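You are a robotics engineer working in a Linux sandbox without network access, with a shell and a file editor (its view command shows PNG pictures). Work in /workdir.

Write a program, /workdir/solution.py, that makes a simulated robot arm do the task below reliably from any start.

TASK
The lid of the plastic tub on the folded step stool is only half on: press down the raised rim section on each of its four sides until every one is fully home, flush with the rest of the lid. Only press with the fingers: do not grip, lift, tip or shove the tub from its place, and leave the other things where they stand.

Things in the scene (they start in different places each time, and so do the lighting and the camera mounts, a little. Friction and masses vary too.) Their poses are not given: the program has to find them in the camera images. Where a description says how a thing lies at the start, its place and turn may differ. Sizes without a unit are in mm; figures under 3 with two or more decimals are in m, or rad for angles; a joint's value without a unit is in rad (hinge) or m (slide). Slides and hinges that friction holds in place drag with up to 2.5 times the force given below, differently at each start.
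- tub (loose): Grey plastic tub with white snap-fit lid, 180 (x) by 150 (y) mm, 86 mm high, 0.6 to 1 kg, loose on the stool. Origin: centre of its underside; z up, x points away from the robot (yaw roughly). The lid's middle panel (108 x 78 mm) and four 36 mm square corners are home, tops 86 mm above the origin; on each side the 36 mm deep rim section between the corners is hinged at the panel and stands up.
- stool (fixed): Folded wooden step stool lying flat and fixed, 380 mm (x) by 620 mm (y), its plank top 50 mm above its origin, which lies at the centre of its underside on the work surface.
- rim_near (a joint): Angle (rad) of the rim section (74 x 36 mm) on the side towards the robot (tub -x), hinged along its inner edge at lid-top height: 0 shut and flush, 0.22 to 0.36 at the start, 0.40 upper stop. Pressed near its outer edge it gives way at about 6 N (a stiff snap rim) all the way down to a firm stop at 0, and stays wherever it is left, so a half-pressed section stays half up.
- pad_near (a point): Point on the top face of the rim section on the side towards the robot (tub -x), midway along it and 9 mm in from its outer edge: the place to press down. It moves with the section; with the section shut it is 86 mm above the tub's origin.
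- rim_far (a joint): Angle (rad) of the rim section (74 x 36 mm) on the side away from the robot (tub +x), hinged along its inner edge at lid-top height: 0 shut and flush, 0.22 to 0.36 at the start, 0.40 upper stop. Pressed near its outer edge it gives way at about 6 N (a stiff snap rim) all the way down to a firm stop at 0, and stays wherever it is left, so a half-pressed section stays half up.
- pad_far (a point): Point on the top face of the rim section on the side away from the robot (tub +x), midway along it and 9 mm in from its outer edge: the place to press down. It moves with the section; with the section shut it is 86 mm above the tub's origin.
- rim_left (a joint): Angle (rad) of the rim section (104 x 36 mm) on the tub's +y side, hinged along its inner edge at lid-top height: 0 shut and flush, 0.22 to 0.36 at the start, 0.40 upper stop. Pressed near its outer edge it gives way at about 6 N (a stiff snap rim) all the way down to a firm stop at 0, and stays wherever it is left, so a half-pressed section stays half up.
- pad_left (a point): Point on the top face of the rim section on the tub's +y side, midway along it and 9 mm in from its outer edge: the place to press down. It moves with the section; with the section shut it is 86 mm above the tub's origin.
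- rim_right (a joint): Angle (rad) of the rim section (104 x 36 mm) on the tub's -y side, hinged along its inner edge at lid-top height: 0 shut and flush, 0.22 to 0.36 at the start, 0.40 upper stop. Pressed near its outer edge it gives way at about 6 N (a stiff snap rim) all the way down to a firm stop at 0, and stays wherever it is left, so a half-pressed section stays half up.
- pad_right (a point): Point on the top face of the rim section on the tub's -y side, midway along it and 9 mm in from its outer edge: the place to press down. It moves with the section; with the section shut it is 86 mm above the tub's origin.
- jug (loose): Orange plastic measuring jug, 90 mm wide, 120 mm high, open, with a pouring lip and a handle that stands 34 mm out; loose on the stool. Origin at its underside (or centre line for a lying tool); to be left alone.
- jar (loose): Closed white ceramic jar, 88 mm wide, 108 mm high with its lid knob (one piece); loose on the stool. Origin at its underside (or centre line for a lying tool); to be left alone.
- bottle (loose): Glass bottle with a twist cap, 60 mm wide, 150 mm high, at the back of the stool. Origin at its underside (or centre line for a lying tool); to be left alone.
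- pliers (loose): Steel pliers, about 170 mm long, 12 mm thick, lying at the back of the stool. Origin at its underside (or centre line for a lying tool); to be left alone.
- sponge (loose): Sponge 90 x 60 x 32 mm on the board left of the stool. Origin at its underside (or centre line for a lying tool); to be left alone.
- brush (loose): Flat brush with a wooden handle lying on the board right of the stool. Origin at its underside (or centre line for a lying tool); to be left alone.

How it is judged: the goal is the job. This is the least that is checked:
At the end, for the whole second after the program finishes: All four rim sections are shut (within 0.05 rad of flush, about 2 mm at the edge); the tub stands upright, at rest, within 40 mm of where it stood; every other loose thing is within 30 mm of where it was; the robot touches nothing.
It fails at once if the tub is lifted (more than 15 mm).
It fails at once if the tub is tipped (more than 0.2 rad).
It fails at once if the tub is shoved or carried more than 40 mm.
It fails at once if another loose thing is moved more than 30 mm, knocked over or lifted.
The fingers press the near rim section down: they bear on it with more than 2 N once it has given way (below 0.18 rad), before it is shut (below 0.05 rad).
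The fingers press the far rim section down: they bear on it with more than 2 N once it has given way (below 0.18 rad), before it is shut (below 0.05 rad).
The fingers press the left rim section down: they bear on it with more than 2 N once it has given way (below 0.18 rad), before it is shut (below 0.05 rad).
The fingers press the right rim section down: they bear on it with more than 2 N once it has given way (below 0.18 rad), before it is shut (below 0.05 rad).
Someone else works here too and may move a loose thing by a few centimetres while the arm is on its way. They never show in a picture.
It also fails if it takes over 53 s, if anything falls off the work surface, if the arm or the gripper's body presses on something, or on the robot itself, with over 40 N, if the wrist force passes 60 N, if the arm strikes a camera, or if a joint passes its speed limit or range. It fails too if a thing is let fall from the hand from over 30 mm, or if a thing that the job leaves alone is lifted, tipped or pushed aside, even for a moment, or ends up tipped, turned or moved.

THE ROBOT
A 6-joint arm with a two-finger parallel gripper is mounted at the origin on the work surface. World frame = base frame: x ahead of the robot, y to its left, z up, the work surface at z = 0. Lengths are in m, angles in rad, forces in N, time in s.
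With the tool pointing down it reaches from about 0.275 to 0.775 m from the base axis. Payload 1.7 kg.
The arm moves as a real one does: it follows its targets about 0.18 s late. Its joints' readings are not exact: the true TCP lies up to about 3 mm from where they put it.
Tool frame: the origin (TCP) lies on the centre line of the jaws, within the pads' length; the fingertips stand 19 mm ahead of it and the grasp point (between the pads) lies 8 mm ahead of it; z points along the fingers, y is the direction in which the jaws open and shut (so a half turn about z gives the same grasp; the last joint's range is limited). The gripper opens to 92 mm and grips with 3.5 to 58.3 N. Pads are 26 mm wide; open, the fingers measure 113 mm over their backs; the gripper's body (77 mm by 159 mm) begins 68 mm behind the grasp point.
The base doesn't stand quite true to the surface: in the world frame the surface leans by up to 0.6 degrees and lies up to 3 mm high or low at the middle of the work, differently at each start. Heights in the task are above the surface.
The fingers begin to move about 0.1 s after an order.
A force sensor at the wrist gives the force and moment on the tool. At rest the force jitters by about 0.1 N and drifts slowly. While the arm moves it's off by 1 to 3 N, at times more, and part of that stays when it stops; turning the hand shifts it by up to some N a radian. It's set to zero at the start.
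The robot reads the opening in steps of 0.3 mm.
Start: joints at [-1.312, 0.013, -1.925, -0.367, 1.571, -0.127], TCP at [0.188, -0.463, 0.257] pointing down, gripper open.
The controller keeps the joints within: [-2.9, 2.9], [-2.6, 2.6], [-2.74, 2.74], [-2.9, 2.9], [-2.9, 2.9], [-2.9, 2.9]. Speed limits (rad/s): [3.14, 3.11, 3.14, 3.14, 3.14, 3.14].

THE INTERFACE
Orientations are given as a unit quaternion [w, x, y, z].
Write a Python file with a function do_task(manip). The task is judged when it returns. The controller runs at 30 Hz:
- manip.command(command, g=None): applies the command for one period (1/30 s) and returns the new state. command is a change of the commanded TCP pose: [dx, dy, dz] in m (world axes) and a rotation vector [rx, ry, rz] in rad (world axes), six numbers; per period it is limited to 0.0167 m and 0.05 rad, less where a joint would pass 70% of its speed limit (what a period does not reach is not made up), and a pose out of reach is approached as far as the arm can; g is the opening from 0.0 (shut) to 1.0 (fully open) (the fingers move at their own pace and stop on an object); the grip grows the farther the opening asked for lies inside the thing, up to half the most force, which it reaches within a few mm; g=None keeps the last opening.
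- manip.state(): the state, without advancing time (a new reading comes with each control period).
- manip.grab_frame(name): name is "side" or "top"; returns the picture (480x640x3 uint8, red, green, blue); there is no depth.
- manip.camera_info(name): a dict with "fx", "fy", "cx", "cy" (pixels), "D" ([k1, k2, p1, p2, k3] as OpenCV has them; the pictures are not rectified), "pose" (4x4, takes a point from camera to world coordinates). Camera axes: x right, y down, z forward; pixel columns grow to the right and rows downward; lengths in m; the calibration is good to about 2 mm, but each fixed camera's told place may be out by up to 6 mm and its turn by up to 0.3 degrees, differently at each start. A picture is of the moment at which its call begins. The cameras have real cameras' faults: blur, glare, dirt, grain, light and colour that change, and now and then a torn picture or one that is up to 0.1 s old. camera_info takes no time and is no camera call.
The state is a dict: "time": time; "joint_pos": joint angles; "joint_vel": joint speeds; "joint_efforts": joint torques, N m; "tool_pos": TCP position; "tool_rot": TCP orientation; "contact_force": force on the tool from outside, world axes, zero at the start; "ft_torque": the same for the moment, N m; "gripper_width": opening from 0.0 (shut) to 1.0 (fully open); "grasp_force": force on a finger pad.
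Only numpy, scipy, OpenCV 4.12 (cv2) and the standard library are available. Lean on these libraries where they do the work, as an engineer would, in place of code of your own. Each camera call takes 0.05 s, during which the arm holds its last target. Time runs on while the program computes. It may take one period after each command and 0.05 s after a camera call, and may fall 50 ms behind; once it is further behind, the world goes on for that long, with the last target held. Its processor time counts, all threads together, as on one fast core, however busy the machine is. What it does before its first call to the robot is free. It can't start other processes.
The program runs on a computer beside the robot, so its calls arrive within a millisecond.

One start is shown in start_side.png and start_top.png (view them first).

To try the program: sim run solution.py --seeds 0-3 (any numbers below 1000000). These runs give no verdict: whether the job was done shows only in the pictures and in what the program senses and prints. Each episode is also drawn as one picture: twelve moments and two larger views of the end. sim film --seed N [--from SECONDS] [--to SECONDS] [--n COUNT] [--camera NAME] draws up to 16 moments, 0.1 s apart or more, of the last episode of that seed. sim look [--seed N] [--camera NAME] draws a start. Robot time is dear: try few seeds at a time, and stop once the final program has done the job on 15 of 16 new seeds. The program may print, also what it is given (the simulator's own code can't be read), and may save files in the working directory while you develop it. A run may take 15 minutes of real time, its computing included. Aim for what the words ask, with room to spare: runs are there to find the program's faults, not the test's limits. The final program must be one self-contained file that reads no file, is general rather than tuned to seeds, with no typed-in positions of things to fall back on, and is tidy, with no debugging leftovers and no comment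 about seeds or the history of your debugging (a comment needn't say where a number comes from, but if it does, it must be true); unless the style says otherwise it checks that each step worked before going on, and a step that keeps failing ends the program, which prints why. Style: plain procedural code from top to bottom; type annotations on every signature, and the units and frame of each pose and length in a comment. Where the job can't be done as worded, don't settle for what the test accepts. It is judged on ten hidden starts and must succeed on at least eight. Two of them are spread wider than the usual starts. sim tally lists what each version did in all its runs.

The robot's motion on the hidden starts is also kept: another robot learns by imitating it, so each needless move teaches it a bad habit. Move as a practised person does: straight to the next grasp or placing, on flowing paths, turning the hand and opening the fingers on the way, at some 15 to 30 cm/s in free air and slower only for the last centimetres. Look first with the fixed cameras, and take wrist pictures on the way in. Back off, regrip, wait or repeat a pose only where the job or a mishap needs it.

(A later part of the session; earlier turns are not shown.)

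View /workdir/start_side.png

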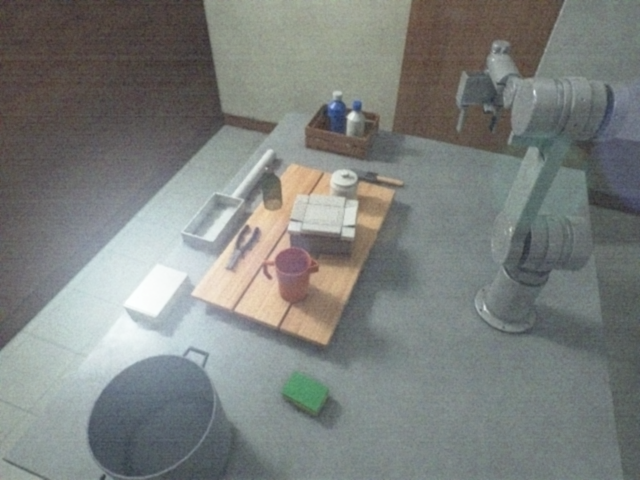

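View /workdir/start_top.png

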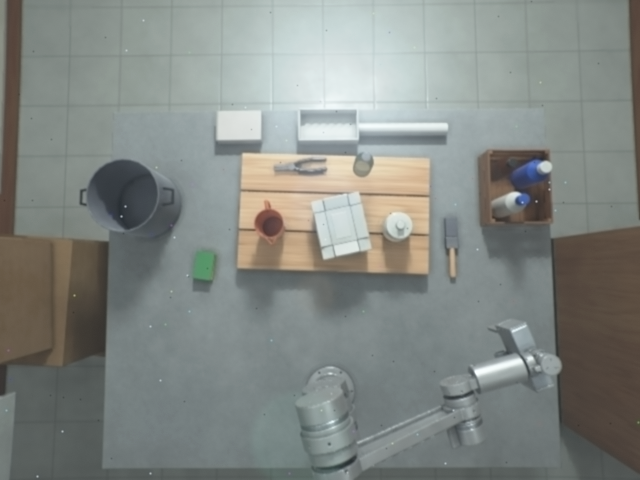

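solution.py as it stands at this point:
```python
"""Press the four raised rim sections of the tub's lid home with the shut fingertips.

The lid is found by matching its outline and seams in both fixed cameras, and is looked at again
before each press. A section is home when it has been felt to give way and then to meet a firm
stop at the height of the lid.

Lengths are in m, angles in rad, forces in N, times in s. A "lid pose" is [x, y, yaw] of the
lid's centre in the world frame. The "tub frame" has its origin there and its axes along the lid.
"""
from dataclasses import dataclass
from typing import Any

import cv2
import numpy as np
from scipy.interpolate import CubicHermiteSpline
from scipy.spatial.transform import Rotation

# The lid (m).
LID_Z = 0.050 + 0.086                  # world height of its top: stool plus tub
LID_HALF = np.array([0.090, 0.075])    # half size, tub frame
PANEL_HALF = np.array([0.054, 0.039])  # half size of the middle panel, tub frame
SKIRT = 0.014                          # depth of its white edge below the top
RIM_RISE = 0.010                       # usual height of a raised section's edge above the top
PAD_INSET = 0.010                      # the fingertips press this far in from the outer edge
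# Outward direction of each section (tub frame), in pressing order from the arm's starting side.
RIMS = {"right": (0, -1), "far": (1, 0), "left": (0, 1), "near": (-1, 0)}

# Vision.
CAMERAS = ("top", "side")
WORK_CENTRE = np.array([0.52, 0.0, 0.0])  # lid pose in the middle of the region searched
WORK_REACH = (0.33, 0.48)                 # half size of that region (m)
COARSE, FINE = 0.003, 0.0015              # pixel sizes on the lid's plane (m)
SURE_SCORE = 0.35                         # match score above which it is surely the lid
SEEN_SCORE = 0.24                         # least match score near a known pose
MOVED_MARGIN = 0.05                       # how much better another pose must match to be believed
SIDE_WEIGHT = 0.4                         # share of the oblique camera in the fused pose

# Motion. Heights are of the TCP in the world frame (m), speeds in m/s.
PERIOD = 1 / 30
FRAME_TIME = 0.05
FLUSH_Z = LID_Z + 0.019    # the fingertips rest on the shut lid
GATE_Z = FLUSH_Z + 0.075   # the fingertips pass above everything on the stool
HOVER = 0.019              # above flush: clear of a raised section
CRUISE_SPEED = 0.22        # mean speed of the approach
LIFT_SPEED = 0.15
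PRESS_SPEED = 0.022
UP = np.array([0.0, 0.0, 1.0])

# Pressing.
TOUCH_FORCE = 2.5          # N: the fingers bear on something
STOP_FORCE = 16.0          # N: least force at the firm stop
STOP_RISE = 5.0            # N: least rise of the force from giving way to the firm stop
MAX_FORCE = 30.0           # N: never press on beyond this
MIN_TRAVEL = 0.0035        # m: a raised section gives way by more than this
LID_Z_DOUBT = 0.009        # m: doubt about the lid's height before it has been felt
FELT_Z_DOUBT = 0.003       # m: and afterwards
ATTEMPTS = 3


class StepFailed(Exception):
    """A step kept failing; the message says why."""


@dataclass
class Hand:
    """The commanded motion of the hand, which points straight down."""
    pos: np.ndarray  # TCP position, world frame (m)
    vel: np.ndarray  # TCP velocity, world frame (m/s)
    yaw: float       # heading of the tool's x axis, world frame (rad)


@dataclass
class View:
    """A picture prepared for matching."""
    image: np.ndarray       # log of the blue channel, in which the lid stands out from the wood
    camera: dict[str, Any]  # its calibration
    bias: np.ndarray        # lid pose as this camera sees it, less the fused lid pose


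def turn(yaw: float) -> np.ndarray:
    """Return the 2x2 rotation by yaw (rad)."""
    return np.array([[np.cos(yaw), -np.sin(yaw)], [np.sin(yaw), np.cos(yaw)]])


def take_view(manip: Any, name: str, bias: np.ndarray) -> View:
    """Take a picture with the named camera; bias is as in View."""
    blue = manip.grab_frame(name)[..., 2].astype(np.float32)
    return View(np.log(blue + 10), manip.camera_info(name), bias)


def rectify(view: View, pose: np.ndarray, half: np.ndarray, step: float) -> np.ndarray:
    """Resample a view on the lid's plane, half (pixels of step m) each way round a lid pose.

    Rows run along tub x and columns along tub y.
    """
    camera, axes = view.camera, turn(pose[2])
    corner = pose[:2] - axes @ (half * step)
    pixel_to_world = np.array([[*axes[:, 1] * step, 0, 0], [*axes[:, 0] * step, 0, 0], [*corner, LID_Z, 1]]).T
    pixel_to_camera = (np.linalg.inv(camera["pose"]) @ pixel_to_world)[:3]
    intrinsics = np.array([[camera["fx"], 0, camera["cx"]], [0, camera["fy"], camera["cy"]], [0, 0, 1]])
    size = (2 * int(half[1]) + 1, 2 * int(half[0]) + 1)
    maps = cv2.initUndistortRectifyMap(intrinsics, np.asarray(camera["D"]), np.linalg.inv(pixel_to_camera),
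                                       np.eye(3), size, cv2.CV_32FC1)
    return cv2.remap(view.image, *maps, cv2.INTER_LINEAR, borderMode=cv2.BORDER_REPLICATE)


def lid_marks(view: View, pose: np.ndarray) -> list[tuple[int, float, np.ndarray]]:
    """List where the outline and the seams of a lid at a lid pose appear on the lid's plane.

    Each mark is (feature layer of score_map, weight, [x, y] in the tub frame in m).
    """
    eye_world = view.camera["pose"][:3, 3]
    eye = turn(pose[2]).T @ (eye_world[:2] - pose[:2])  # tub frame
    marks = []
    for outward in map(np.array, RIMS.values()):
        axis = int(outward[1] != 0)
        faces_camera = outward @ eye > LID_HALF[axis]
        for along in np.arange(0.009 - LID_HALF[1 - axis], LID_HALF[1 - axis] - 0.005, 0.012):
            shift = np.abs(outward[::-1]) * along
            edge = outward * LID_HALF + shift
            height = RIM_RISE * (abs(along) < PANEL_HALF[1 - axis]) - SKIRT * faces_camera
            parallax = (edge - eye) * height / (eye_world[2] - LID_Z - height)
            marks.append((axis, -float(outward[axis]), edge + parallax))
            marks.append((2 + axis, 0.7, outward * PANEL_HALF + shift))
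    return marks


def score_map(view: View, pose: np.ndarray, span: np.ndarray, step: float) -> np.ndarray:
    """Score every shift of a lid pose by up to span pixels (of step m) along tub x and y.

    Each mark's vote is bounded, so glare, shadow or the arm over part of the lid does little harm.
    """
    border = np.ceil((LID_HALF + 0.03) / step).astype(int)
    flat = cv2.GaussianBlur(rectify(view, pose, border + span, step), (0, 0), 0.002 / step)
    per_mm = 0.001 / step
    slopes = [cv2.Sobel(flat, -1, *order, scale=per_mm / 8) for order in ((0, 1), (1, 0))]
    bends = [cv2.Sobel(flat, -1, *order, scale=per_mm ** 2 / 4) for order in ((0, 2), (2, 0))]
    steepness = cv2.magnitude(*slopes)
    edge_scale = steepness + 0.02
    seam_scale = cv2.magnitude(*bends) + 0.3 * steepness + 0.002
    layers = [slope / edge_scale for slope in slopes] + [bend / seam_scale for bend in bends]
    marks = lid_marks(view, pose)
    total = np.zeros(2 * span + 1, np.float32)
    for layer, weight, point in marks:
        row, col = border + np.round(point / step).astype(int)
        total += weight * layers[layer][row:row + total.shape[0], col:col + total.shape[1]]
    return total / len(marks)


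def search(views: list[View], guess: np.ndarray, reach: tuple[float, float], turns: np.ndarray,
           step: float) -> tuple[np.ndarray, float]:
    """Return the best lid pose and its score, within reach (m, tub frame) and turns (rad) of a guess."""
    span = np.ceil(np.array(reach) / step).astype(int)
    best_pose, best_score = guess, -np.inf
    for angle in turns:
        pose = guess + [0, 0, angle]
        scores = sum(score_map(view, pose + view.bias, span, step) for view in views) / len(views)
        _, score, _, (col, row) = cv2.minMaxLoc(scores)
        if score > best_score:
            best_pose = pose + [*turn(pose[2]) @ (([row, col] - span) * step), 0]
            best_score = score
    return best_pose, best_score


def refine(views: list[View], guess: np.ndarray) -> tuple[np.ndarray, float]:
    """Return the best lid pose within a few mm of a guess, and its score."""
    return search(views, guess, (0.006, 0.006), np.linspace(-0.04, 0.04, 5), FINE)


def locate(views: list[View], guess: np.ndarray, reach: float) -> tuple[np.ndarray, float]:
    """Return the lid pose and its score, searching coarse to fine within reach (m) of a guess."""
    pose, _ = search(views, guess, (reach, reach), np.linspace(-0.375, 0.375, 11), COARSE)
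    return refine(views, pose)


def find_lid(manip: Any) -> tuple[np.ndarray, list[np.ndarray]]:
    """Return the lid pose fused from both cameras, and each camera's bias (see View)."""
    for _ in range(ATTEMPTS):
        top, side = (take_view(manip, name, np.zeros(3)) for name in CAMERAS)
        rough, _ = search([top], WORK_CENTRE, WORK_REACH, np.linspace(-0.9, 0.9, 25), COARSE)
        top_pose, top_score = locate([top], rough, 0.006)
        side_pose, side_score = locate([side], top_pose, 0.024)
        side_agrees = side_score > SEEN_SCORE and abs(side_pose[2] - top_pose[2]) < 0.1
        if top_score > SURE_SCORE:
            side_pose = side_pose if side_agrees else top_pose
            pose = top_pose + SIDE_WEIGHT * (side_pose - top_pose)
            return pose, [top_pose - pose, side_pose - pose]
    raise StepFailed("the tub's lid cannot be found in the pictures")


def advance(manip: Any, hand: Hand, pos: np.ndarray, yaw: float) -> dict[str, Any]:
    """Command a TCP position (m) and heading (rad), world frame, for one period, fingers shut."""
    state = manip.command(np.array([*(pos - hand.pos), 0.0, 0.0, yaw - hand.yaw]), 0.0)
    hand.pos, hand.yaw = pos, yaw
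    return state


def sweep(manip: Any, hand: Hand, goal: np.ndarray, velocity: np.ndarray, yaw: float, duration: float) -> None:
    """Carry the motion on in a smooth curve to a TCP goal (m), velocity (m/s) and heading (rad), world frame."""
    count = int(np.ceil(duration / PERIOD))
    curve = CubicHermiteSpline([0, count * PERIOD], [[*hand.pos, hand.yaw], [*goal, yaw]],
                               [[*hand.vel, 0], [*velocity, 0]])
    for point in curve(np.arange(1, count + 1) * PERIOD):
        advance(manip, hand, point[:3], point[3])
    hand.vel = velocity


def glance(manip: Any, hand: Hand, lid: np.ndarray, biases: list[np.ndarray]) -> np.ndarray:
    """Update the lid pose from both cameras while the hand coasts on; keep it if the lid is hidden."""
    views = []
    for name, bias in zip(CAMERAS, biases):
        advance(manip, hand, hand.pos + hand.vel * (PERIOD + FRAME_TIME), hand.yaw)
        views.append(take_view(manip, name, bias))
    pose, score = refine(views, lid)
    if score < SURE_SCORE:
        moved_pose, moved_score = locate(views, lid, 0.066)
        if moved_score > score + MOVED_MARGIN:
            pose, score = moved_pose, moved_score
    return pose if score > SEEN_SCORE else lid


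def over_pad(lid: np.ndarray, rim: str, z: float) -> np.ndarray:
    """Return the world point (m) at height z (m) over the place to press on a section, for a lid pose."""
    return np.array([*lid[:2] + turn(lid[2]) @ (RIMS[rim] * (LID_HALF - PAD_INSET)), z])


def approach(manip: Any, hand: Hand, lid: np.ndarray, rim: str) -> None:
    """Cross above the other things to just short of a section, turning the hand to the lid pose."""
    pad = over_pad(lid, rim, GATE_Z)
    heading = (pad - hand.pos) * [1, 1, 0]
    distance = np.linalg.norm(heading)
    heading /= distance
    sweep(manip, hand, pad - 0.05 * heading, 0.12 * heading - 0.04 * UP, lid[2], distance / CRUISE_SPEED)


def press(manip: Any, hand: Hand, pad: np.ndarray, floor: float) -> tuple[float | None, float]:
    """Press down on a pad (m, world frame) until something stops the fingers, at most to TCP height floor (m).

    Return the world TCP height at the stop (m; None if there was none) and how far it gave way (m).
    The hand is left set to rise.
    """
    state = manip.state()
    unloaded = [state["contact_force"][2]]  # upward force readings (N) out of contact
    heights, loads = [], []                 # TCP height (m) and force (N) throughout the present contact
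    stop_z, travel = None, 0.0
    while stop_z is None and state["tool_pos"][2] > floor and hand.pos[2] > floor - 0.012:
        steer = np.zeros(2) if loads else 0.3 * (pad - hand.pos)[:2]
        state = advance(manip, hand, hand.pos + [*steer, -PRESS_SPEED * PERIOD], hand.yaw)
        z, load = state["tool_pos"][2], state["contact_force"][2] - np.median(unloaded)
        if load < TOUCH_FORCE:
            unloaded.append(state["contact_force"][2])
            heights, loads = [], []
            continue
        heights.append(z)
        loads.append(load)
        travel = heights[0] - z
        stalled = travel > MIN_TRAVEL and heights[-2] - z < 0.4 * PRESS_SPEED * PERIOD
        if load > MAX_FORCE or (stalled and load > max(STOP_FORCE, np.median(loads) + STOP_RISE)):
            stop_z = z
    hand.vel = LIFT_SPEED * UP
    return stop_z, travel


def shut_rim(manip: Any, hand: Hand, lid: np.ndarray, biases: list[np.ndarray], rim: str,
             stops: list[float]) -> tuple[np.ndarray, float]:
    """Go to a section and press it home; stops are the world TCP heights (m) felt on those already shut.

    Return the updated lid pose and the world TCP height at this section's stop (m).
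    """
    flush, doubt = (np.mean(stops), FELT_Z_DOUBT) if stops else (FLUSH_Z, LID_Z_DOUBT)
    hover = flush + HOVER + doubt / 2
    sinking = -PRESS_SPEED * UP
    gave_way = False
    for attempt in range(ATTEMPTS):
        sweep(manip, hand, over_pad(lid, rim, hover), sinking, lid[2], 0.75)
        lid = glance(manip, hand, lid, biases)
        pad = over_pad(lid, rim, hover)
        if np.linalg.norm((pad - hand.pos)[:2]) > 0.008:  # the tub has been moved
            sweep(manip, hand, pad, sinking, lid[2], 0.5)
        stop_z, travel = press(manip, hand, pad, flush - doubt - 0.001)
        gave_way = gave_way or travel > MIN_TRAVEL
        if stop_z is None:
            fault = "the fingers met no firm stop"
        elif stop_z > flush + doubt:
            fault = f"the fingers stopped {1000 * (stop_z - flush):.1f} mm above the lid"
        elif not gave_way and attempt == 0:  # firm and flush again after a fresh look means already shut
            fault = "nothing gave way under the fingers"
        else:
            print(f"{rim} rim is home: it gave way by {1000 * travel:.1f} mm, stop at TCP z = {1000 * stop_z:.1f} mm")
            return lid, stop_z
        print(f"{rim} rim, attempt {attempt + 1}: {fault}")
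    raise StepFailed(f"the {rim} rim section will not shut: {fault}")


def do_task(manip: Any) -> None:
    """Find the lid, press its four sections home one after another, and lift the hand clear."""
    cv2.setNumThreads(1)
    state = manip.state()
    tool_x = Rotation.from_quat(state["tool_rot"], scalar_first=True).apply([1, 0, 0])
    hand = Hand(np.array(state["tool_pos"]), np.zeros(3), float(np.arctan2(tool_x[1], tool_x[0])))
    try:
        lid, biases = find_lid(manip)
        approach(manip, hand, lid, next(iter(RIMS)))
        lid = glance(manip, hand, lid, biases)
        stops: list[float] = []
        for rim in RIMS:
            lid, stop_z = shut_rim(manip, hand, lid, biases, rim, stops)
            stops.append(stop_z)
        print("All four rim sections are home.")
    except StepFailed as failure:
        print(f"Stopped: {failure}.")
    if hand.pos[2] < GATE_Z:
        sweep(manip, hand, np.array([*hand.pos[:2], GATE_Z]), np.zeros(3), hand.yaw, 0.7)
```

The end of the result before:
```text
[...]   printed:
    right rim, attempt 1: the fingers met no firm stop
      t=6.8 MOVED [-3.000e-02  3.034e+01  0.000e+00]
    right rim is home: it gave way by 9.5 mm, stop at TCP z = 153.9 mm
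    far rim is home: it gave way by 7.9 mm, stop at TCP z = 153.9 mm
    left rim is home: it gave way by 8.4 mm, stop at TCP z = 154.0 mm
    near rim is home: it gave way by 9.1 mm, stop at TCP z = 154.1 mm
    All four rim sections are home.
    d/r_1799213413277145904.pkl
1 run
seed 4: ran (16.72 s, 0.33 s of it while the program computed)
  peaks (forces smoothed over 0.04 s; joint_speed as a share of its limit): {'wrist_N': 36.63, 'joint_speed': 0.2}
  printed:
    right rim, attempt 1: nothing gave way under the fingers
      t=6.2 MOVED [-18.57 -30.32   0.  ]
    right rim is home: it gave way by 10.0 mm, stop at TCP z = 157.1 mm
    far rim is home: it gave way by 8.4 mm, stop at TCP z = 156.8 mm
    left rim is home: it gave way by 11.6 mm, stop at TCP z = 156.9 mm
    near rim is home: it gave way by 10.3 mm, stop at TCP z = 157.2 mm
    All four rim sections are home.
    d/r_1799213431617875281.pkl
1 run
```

```bash
cd /workdir; cat > tear.py <<'E'
import pickle,glob,numpy as np,cv2
def rows(a,b):
    a,b=(np.log(cv2.GaussianBlur(x.mean(2).astype('f'),(0,0),1)+10) for x in(a,b))
    a,b=(np.diff(x,axis=1) for x in(a,b))
    return np.array([min(range(-24,25),key=lambda s:np.abs(a[r:r+20,30:-30]-np.roll(b[r:r+20],s,1)[:,30:-30]).mean()) for r in range(0,480,20)])
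n=0
for f in sorted(glob.glob('d/g_*.pkl')):
    o=pickle.load(open(f,'rb'))
    for c in('top','side'):
        for k in(1,2,3):
            r=rows(o[c][0],o[c][k]);n+=1
            if np.abs(r).max()>0:print(f[-10:],c,k,r)
for f in sorted(glob.glob('d/e_*.pkl')):
    fr=pickle.load(open(f,'rb'))[1]
    for c in('top','side'):
        L=[x[2] for x in fr if x[0]==c]
        for k in range(1,len(L)):
            r=rows(L[0],L[k]);n+=1
            if (np.abs(r)>0).sum()>3:print(f[-10:],c,k,r)
print(n)
E
python3 tear.py
```

```text
962070.pkl top 1 [0 0 0 1 1 0 0 0 0 0 0 0 0 0 0 0 0 0 0 0 0 0 0 0]
346439.pkl top 2 [0 0 0 0 0 0 0 0 0 0 0 0 0 0 0 0 0 0 5 0 0 6 5 5]
171
```

```bash
cd /workdir; python3 - <<'E'
s=open('solution.py').read()
a='''    return pose if score > SEEN_SCORE else lid
'''
b='''    if score < SEEN_SCORE:
        return lid
    shift = np.linalg.norm((pose - lid)[:2])
    if shift > OFF_TARGET:
        print(f"The tub has been moved by {1000 * shift:.0f} mm.")
    return pose
'''
assert a in s; s=s.replace(a,b)
s=s.replace("> 0.008:  # the tub has been moved","> OFF_TARGET:")
s=s.replace("CRUISE_SPEED = 0.22 ","OFF_TARGET = 0.008         # a larger sideways error is put right before going down\nCRUISE_SPEED = 0.22 ")
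open('solution.py','w').write(s)
E
sim run solution.py --seeds 100-107 | grep -v 'printed'
```

```text
seed 100: ran (14.0 s, 0.2 s of it while the program computed)
  peaks (forces smoothed over 0.04 s; joint_speed as a share of its limit): {'wrist_N': 26.78, 'joint_speed': 0.27}
    right rim is home: it gave way by 7.9 mm, stop at TCP z = 153.9 mm
    far rim is home: it gave way by 7.5 mm, stop at TCP z = 153.7 mm
    left rim is home: it gave way by 10.3 mm, stop at TCP z = 154.1 mm
    near rim is home: it gave way by 11.0 mm, stop at TCP z = 154.3 mm
    All four rim sections are home.
seed 101: ran (12.7 s, 0.23 s of it while the program computed)
  peaks (forces smoothed over 0.04 s; joint_speed as a share of its limit): {'wrist_N': 25.48, 'joint_speed': 0.27}
    right rim is home: it gave way by 10.1 mm, stop at TCP z = 154.3 mm
    far rim is home: it gave way by 9.2 mm, stop at TCP z = 154.6 mm
    left rim is home: it gave way by 8.6 mm, stop at TCP z = 153.5 mm
    near rim is home: it gave way by 11.3 mm, stop at TCP z = 153.3 mm
    All four rim sections are home.
seed 102: ran (13.93 s, 0.37 s of it while the program computed)
  peaks (forces smoothed over 0.04 s; joint_speed as a share of its limit): {'wrist_N': 23.44, 'joint_speed': 0.22}
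    right rim is home: it gave way by 8.8 mm, stop at TCP z = 152.9 mm
    far rim is home: it gave way by 8.9 mm, stop at TCP z = 153.3 mm
    left rim is home: it gave way by 11.3 mm, stop at TCP z = 153.7 mm
    near rim is home: it gave way by 7.6 mm, stop at TCP z = 153.1 mm
    All four rim sections are home.
seed 103: ran (13.4 s, 0.33 s of it while the program computed)
  peaks (forces smoothed over 0.04 s; joint_speed as a share of its limit): {'wrist_N': 24.94, 'joint_speed': 0.2}
    right rim is home: it gave way by 8.8 mm, stop at TCP z = 152.2 mm
    far rim is home: it gave way by 8.8 mm, stop at TCP z = 152.6 mm
    left rim is home: it gave way by 8.0 mm, stop at TCP z = 152.1 mm
    near rim is home: it gave way by 10.6 mm, stop at TCP z = 151.6 mm
    All four rim sections are home.
seed 104: ran (14.11 s, 0.38 s of it while the program computed)
  peaks (forces smoothed over 0.04 s; joint_speed as a share of its limit): {'wrist_N': 24.82, 'joint_speed': 0.23}
    right rim is home: it gave way by 10.4 mm, stop at TCP z = 154.1 mm
    far rim is home: it gave way by 10.6 mm, stop at TCP z = 154.3 mm
    left rim is home: it gave way by 9.8 mm, stop at TCP z = 154.8 mm
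    near rim is home: it gave way by 9.3 mm, stop at TCP z = 154.6 mm
    All four rim sections are home.
seed 105: ran (13.05 s, 0.32 s of it while the program computed)
  peaks (forces smoothed over 0.04 s; joint_speed as a share of its limit): {'wrist_N': 22.11, 'joint_speed': 0.25}
    right rim is home: it gave way by 9.1 mm, stop at TCP z = 157.2 mm
    far rim is home: it gave way by 10.3 mm, stop at TCP z = 156.9 mm
    left rim is home: it gave way by 10.8 mm, stop at TCP z = 157.1 mm
    near rim is home: it gave way by 10.1 mm, stop at TCP z = 157.4 mm
    All four rim sections are home.
seed 106: ran (14.13 s, 0.2 s of it while the program computed)
  peaks (forces smoothed over 0.04 s; joint_speed as a share of its limit): {'wrist_N': 30.34, 'joint_speed': 0.25}
    right rim is home: it gave way by 12.0 mm, stop at TCP z = 154.8 mm
    far rim is home: it gave way by 12.5 mm, stop at TCP z = 155.9 mm
    left rim is home: it gave way by 11.3 mm, stop at TCP z = 155.7 mm
    near rim is home: it gave way by 8.8 mm, stop at TCP z = 154.7 mm
    All four rim sections are home.
seed 107: ran (13.97 s, 0.17 s of it while the program computed)
  peaks (forces smoothed over 0.04 s; joint_speed as a share of its limit): {'wrist_N': 21.93, 'joint_speed': 0.25}
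    right rim is home: it gave way by 12.0 mm, stop at TCP z = 153.5 mm
    far rim is home: it gave way by 7.5 mm, stop at TCP z = 153.4 mm
    left rim is home: it gave way by 9.4 mm, stop at TCP z = 153.3 mm
    near rim is home: it gave way by 8.7 mm, stop at TCP z = 153.5 mm
    All four rim sections are home.
seed 100 drawn, picture: /workdir/pics/film_32_100.png
seed 101 drawn, picture: /workdir/pics/film_32_101.png
seed 102 drawn, picture: /workdir/pics/film_32_102.png
seed 103 drawn, picture: /workdir/pics/film_32_103.png
seed 104 drawn, picture: /workdir/pics/film_32_104.png
seed 105 drawn, picture: /workdir/pics/film_32_105.png
seed 106 drawn, picture: /workdir/pics/film_32_106.png
seed 107 drawn, picture: /workdir/pics/film_32_107.png
8 run
```

```bash
cd /workdir; sim run solution.py --seeds 108-115 | grep -v 'printed\|drawn'; python3 - <<'E'
import cv2,glob,numpy as np
for n,rg in enumerate((range(100,108),range(108,116))):
    T=[]
    for s in rg:
        im=cv2.imread(sorted(glob.glob(f'pics/film_*_{s}.png'))[-1])
        T.append(np.hstack([cv2.resize(im[40:170,60:210],(480,416),interpolation=cv2.INTER_CUBIC),cv2.resize(im[755:1015,720:1020],(480,416),interpolation=cv2.INTER_CUBIC)]))
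    cv2.imwrite(f'd/end{n}.png',np.vstack([np.hstack(T[i:i+2]) for i in range(0,8,2)]))
E
```

View /workdir/d/end0.png

View /workdir/d/end1.png

```text
seed 108: ran (13.67 s, 0.23 s of it while the program computed)
  peaks (forces smoothed over 0.04 s; joint_speed as a share of its limit): {'wrist_N': 25.95, 'joint_speed': 0.2}
    right rim is home: it gave way by 12.1 mm, stop at TCP z = 157.1 mm
    far rim is home: it gave way by 9.2 mm, stop at TCP z = 158.1 mm
    left rim is home: it gave way by 11.8 mm, stop at TCP z = 157.4 mm
    near rim is home: it gave way by 8.6 mm, stop at TCP z = 156.5 mm
    All four rim sections are home.
seed 109: ran (13.38 s, 0.32 s of it while the program computed)
  peaks (forces smoothed over 0.04 s; joint_speed as a share of its limit): {'wrist_N': 24.34, 'joint_speed': 0.2}
    right rim is home: it gave way by 7.5 mm, stop at TCP z = 158.4 mm
    far rim is home: it gave way by 8.7 mm, stop at TCP z = 158.4 mm
    left rim is home: it gave way by 8.6 mm, stop at TCP z = 157.5 mm
    near rim is home: it gave way by 9.6 mm, stop at TCP z = 157.4 mm
    All four rim sections are home.
seed 110: ran (14.13 s, 0.23 s of it while the program computed)
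  peaks (forces smoothed over 0.04 s; joint_speed as a share of its limit): {'wrist_N': 24.22, 'joint_speed': 0.22}
    right rim is home: it gave way by 9.0 mm, stop at TCP z = 155.5 mm
    far rim is home: it gave way by 9.2 mm, stop at TCP z = 156.4 mm
    left rim is home: it gave way by 8.7 mm, stop at TCP z = 155.6 mm
    near rim is home: it gave way by 11.3 mm, stop at TCP z = 154.6 mm
    All four rim sections are home.
seed 111: ran (12.54 s, 0.31 s of it while the program computed)
  peaks (forces smoothed over 0.04 s; joint_speed as a share of its limit): {'wrist_N': 23.72, 'joint_speed': 0.23}
    right rim is home: it gave way by 7.5 mm, stop at TCP z = 157.9 mm
    far rim is home: it gave way by 7.9 mm, stop at TCP z = 157.7 mm
    left rim is home: it gave way by 6.4 mm, stop at TCP z = 157.5 mm
    near rim is home: it gave way by 8.8 mm, stop at TCP z = 157.7 mm
    All four rim sections are home.
seed 112: ran (14.59 s, 0.23 s of it while the program computed)
  peaks (forces smoothed over 0.04 s; joint_speed as a share of its limit): {'wrist_N': 22.48, 'joint_speed': 0.24}
    right rim is home: it gave way by 11.5 mm, stop at TCP z = 151.1 mm
    far rim is home: it gave way by 8.9 mm, stop at TCP z = 151.5 mm
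    left rim is home: it gave way by 8.1 mm, stop at TCP z = 150.6 mm
    near rim is home: it gave way by 11.0 mm, stop at TCP z = 150.4 mm
    All four rim sections are home.
seed 113: ran (12.37 s, 0.33 s of it while the program computed)
  peaks (forces smoothed over 0.04 s; joint_speed as a share of its limit): {'wrist_N': 25.52, 'joint_speed': 0.2}
    right rim is home: it gave way by 11.3 mm, stop at TCP z = 155.6 mm
    far rim is home: it gave way by 9.2 mm, stop at TCP z = 155.6 mm
    left rim is home: it gave way by 12.4 mm, stop at TCP z = 155.9 mm
    near rim is home: it gave way by 10.4 mm, stop at TCP z = 155.8 mm
    All four rim sections are home.
seed 114: ran (13.72 s, 0.29 s of it while the program computed)
  peaks (forces smoothed over 0.04 s; joint_speed as a share of its limit): {'wrist_N': 22.49, 'joint_speed': 0.24}
    right rim is home: it gave way by 10.7 mm, stop at TCP z = 153.1 mm
    far rim is home: it gave way by 9.8 mm, stop at TCP z = 153.6 mm
    left rim is home: it gave way by 6.0 mm, stop at TCP z = 152.9 mm
    near rim is home: it gave way by 8.1 mm, stop at TCP z = 152.3 mm
    All four rim sections are home.
seed 115: ran (12.82 s, 0.35 s of it while the program computed)
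  peaks (forces smoothed over 0.04 s; joint_speed as a share of its limit): {'wrist_N': 23.55, 'joint_speed': 0.25}
    right rim is home: it gave way by 8.9 mm, stop at TCP z = 154.4 mm
    far rim is home: it gave way by 9.2 mm, stop at TCP z = 154.1 mm
    left rim is home: it gave way by 7.4 mm, stop at TCP z = 154.0 mm
    near rim is home: it gave way by 11.0 mm, stop at TCP z = 154.3 mm
    All four rim sections are home.
8 run
```

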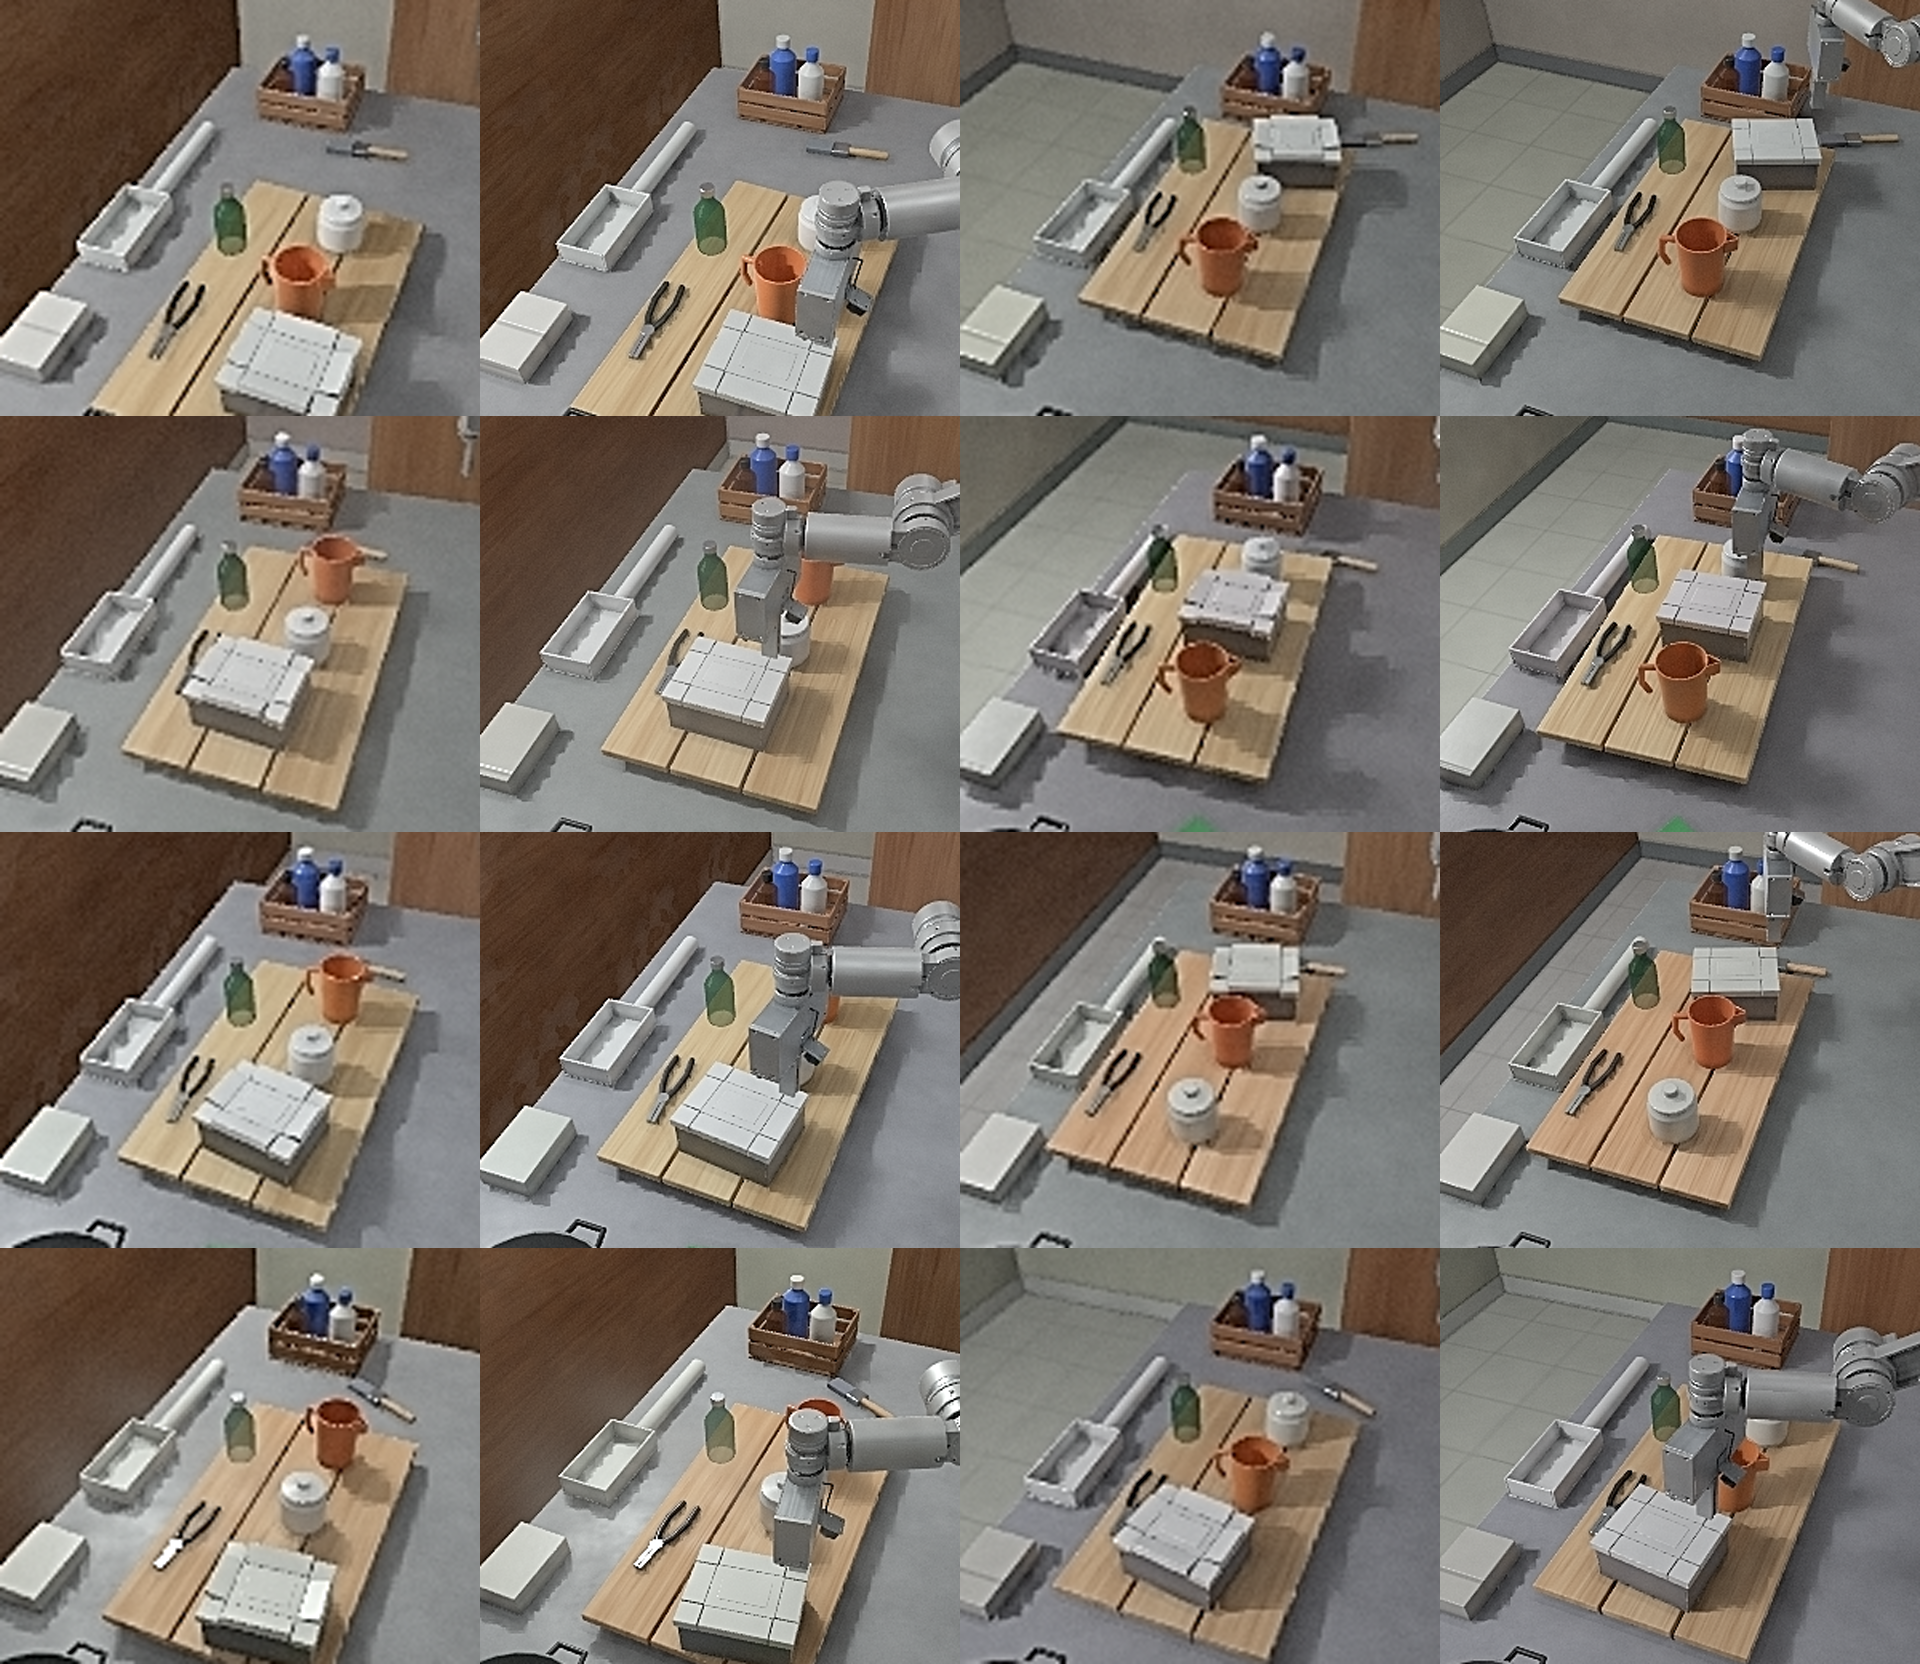

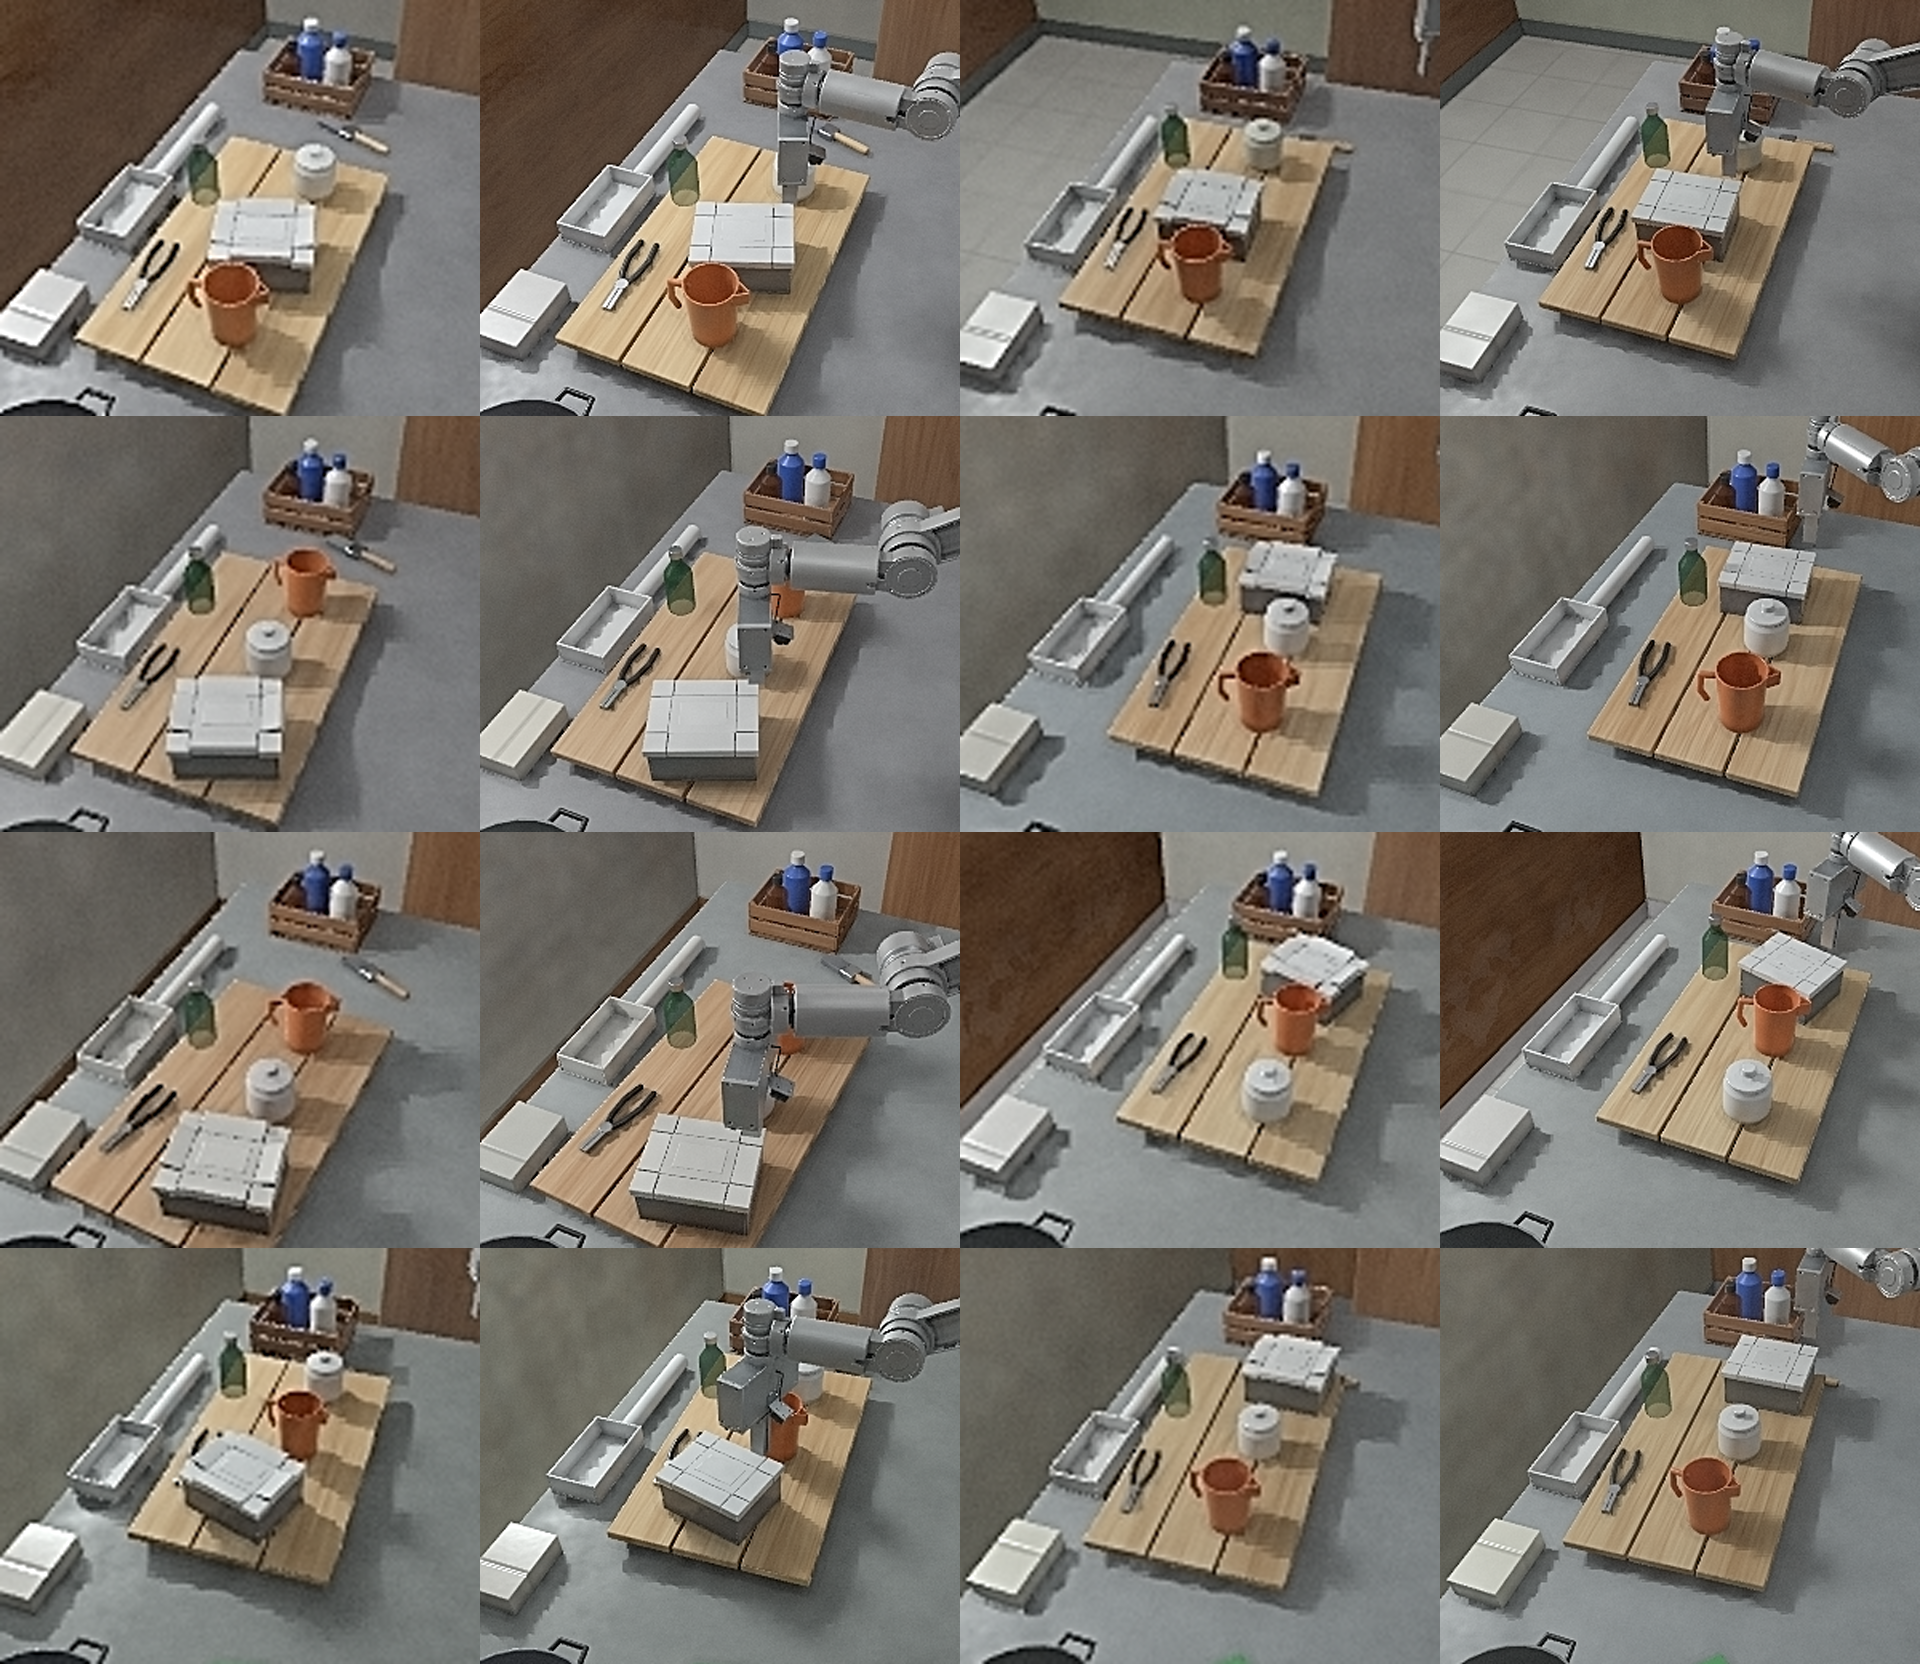

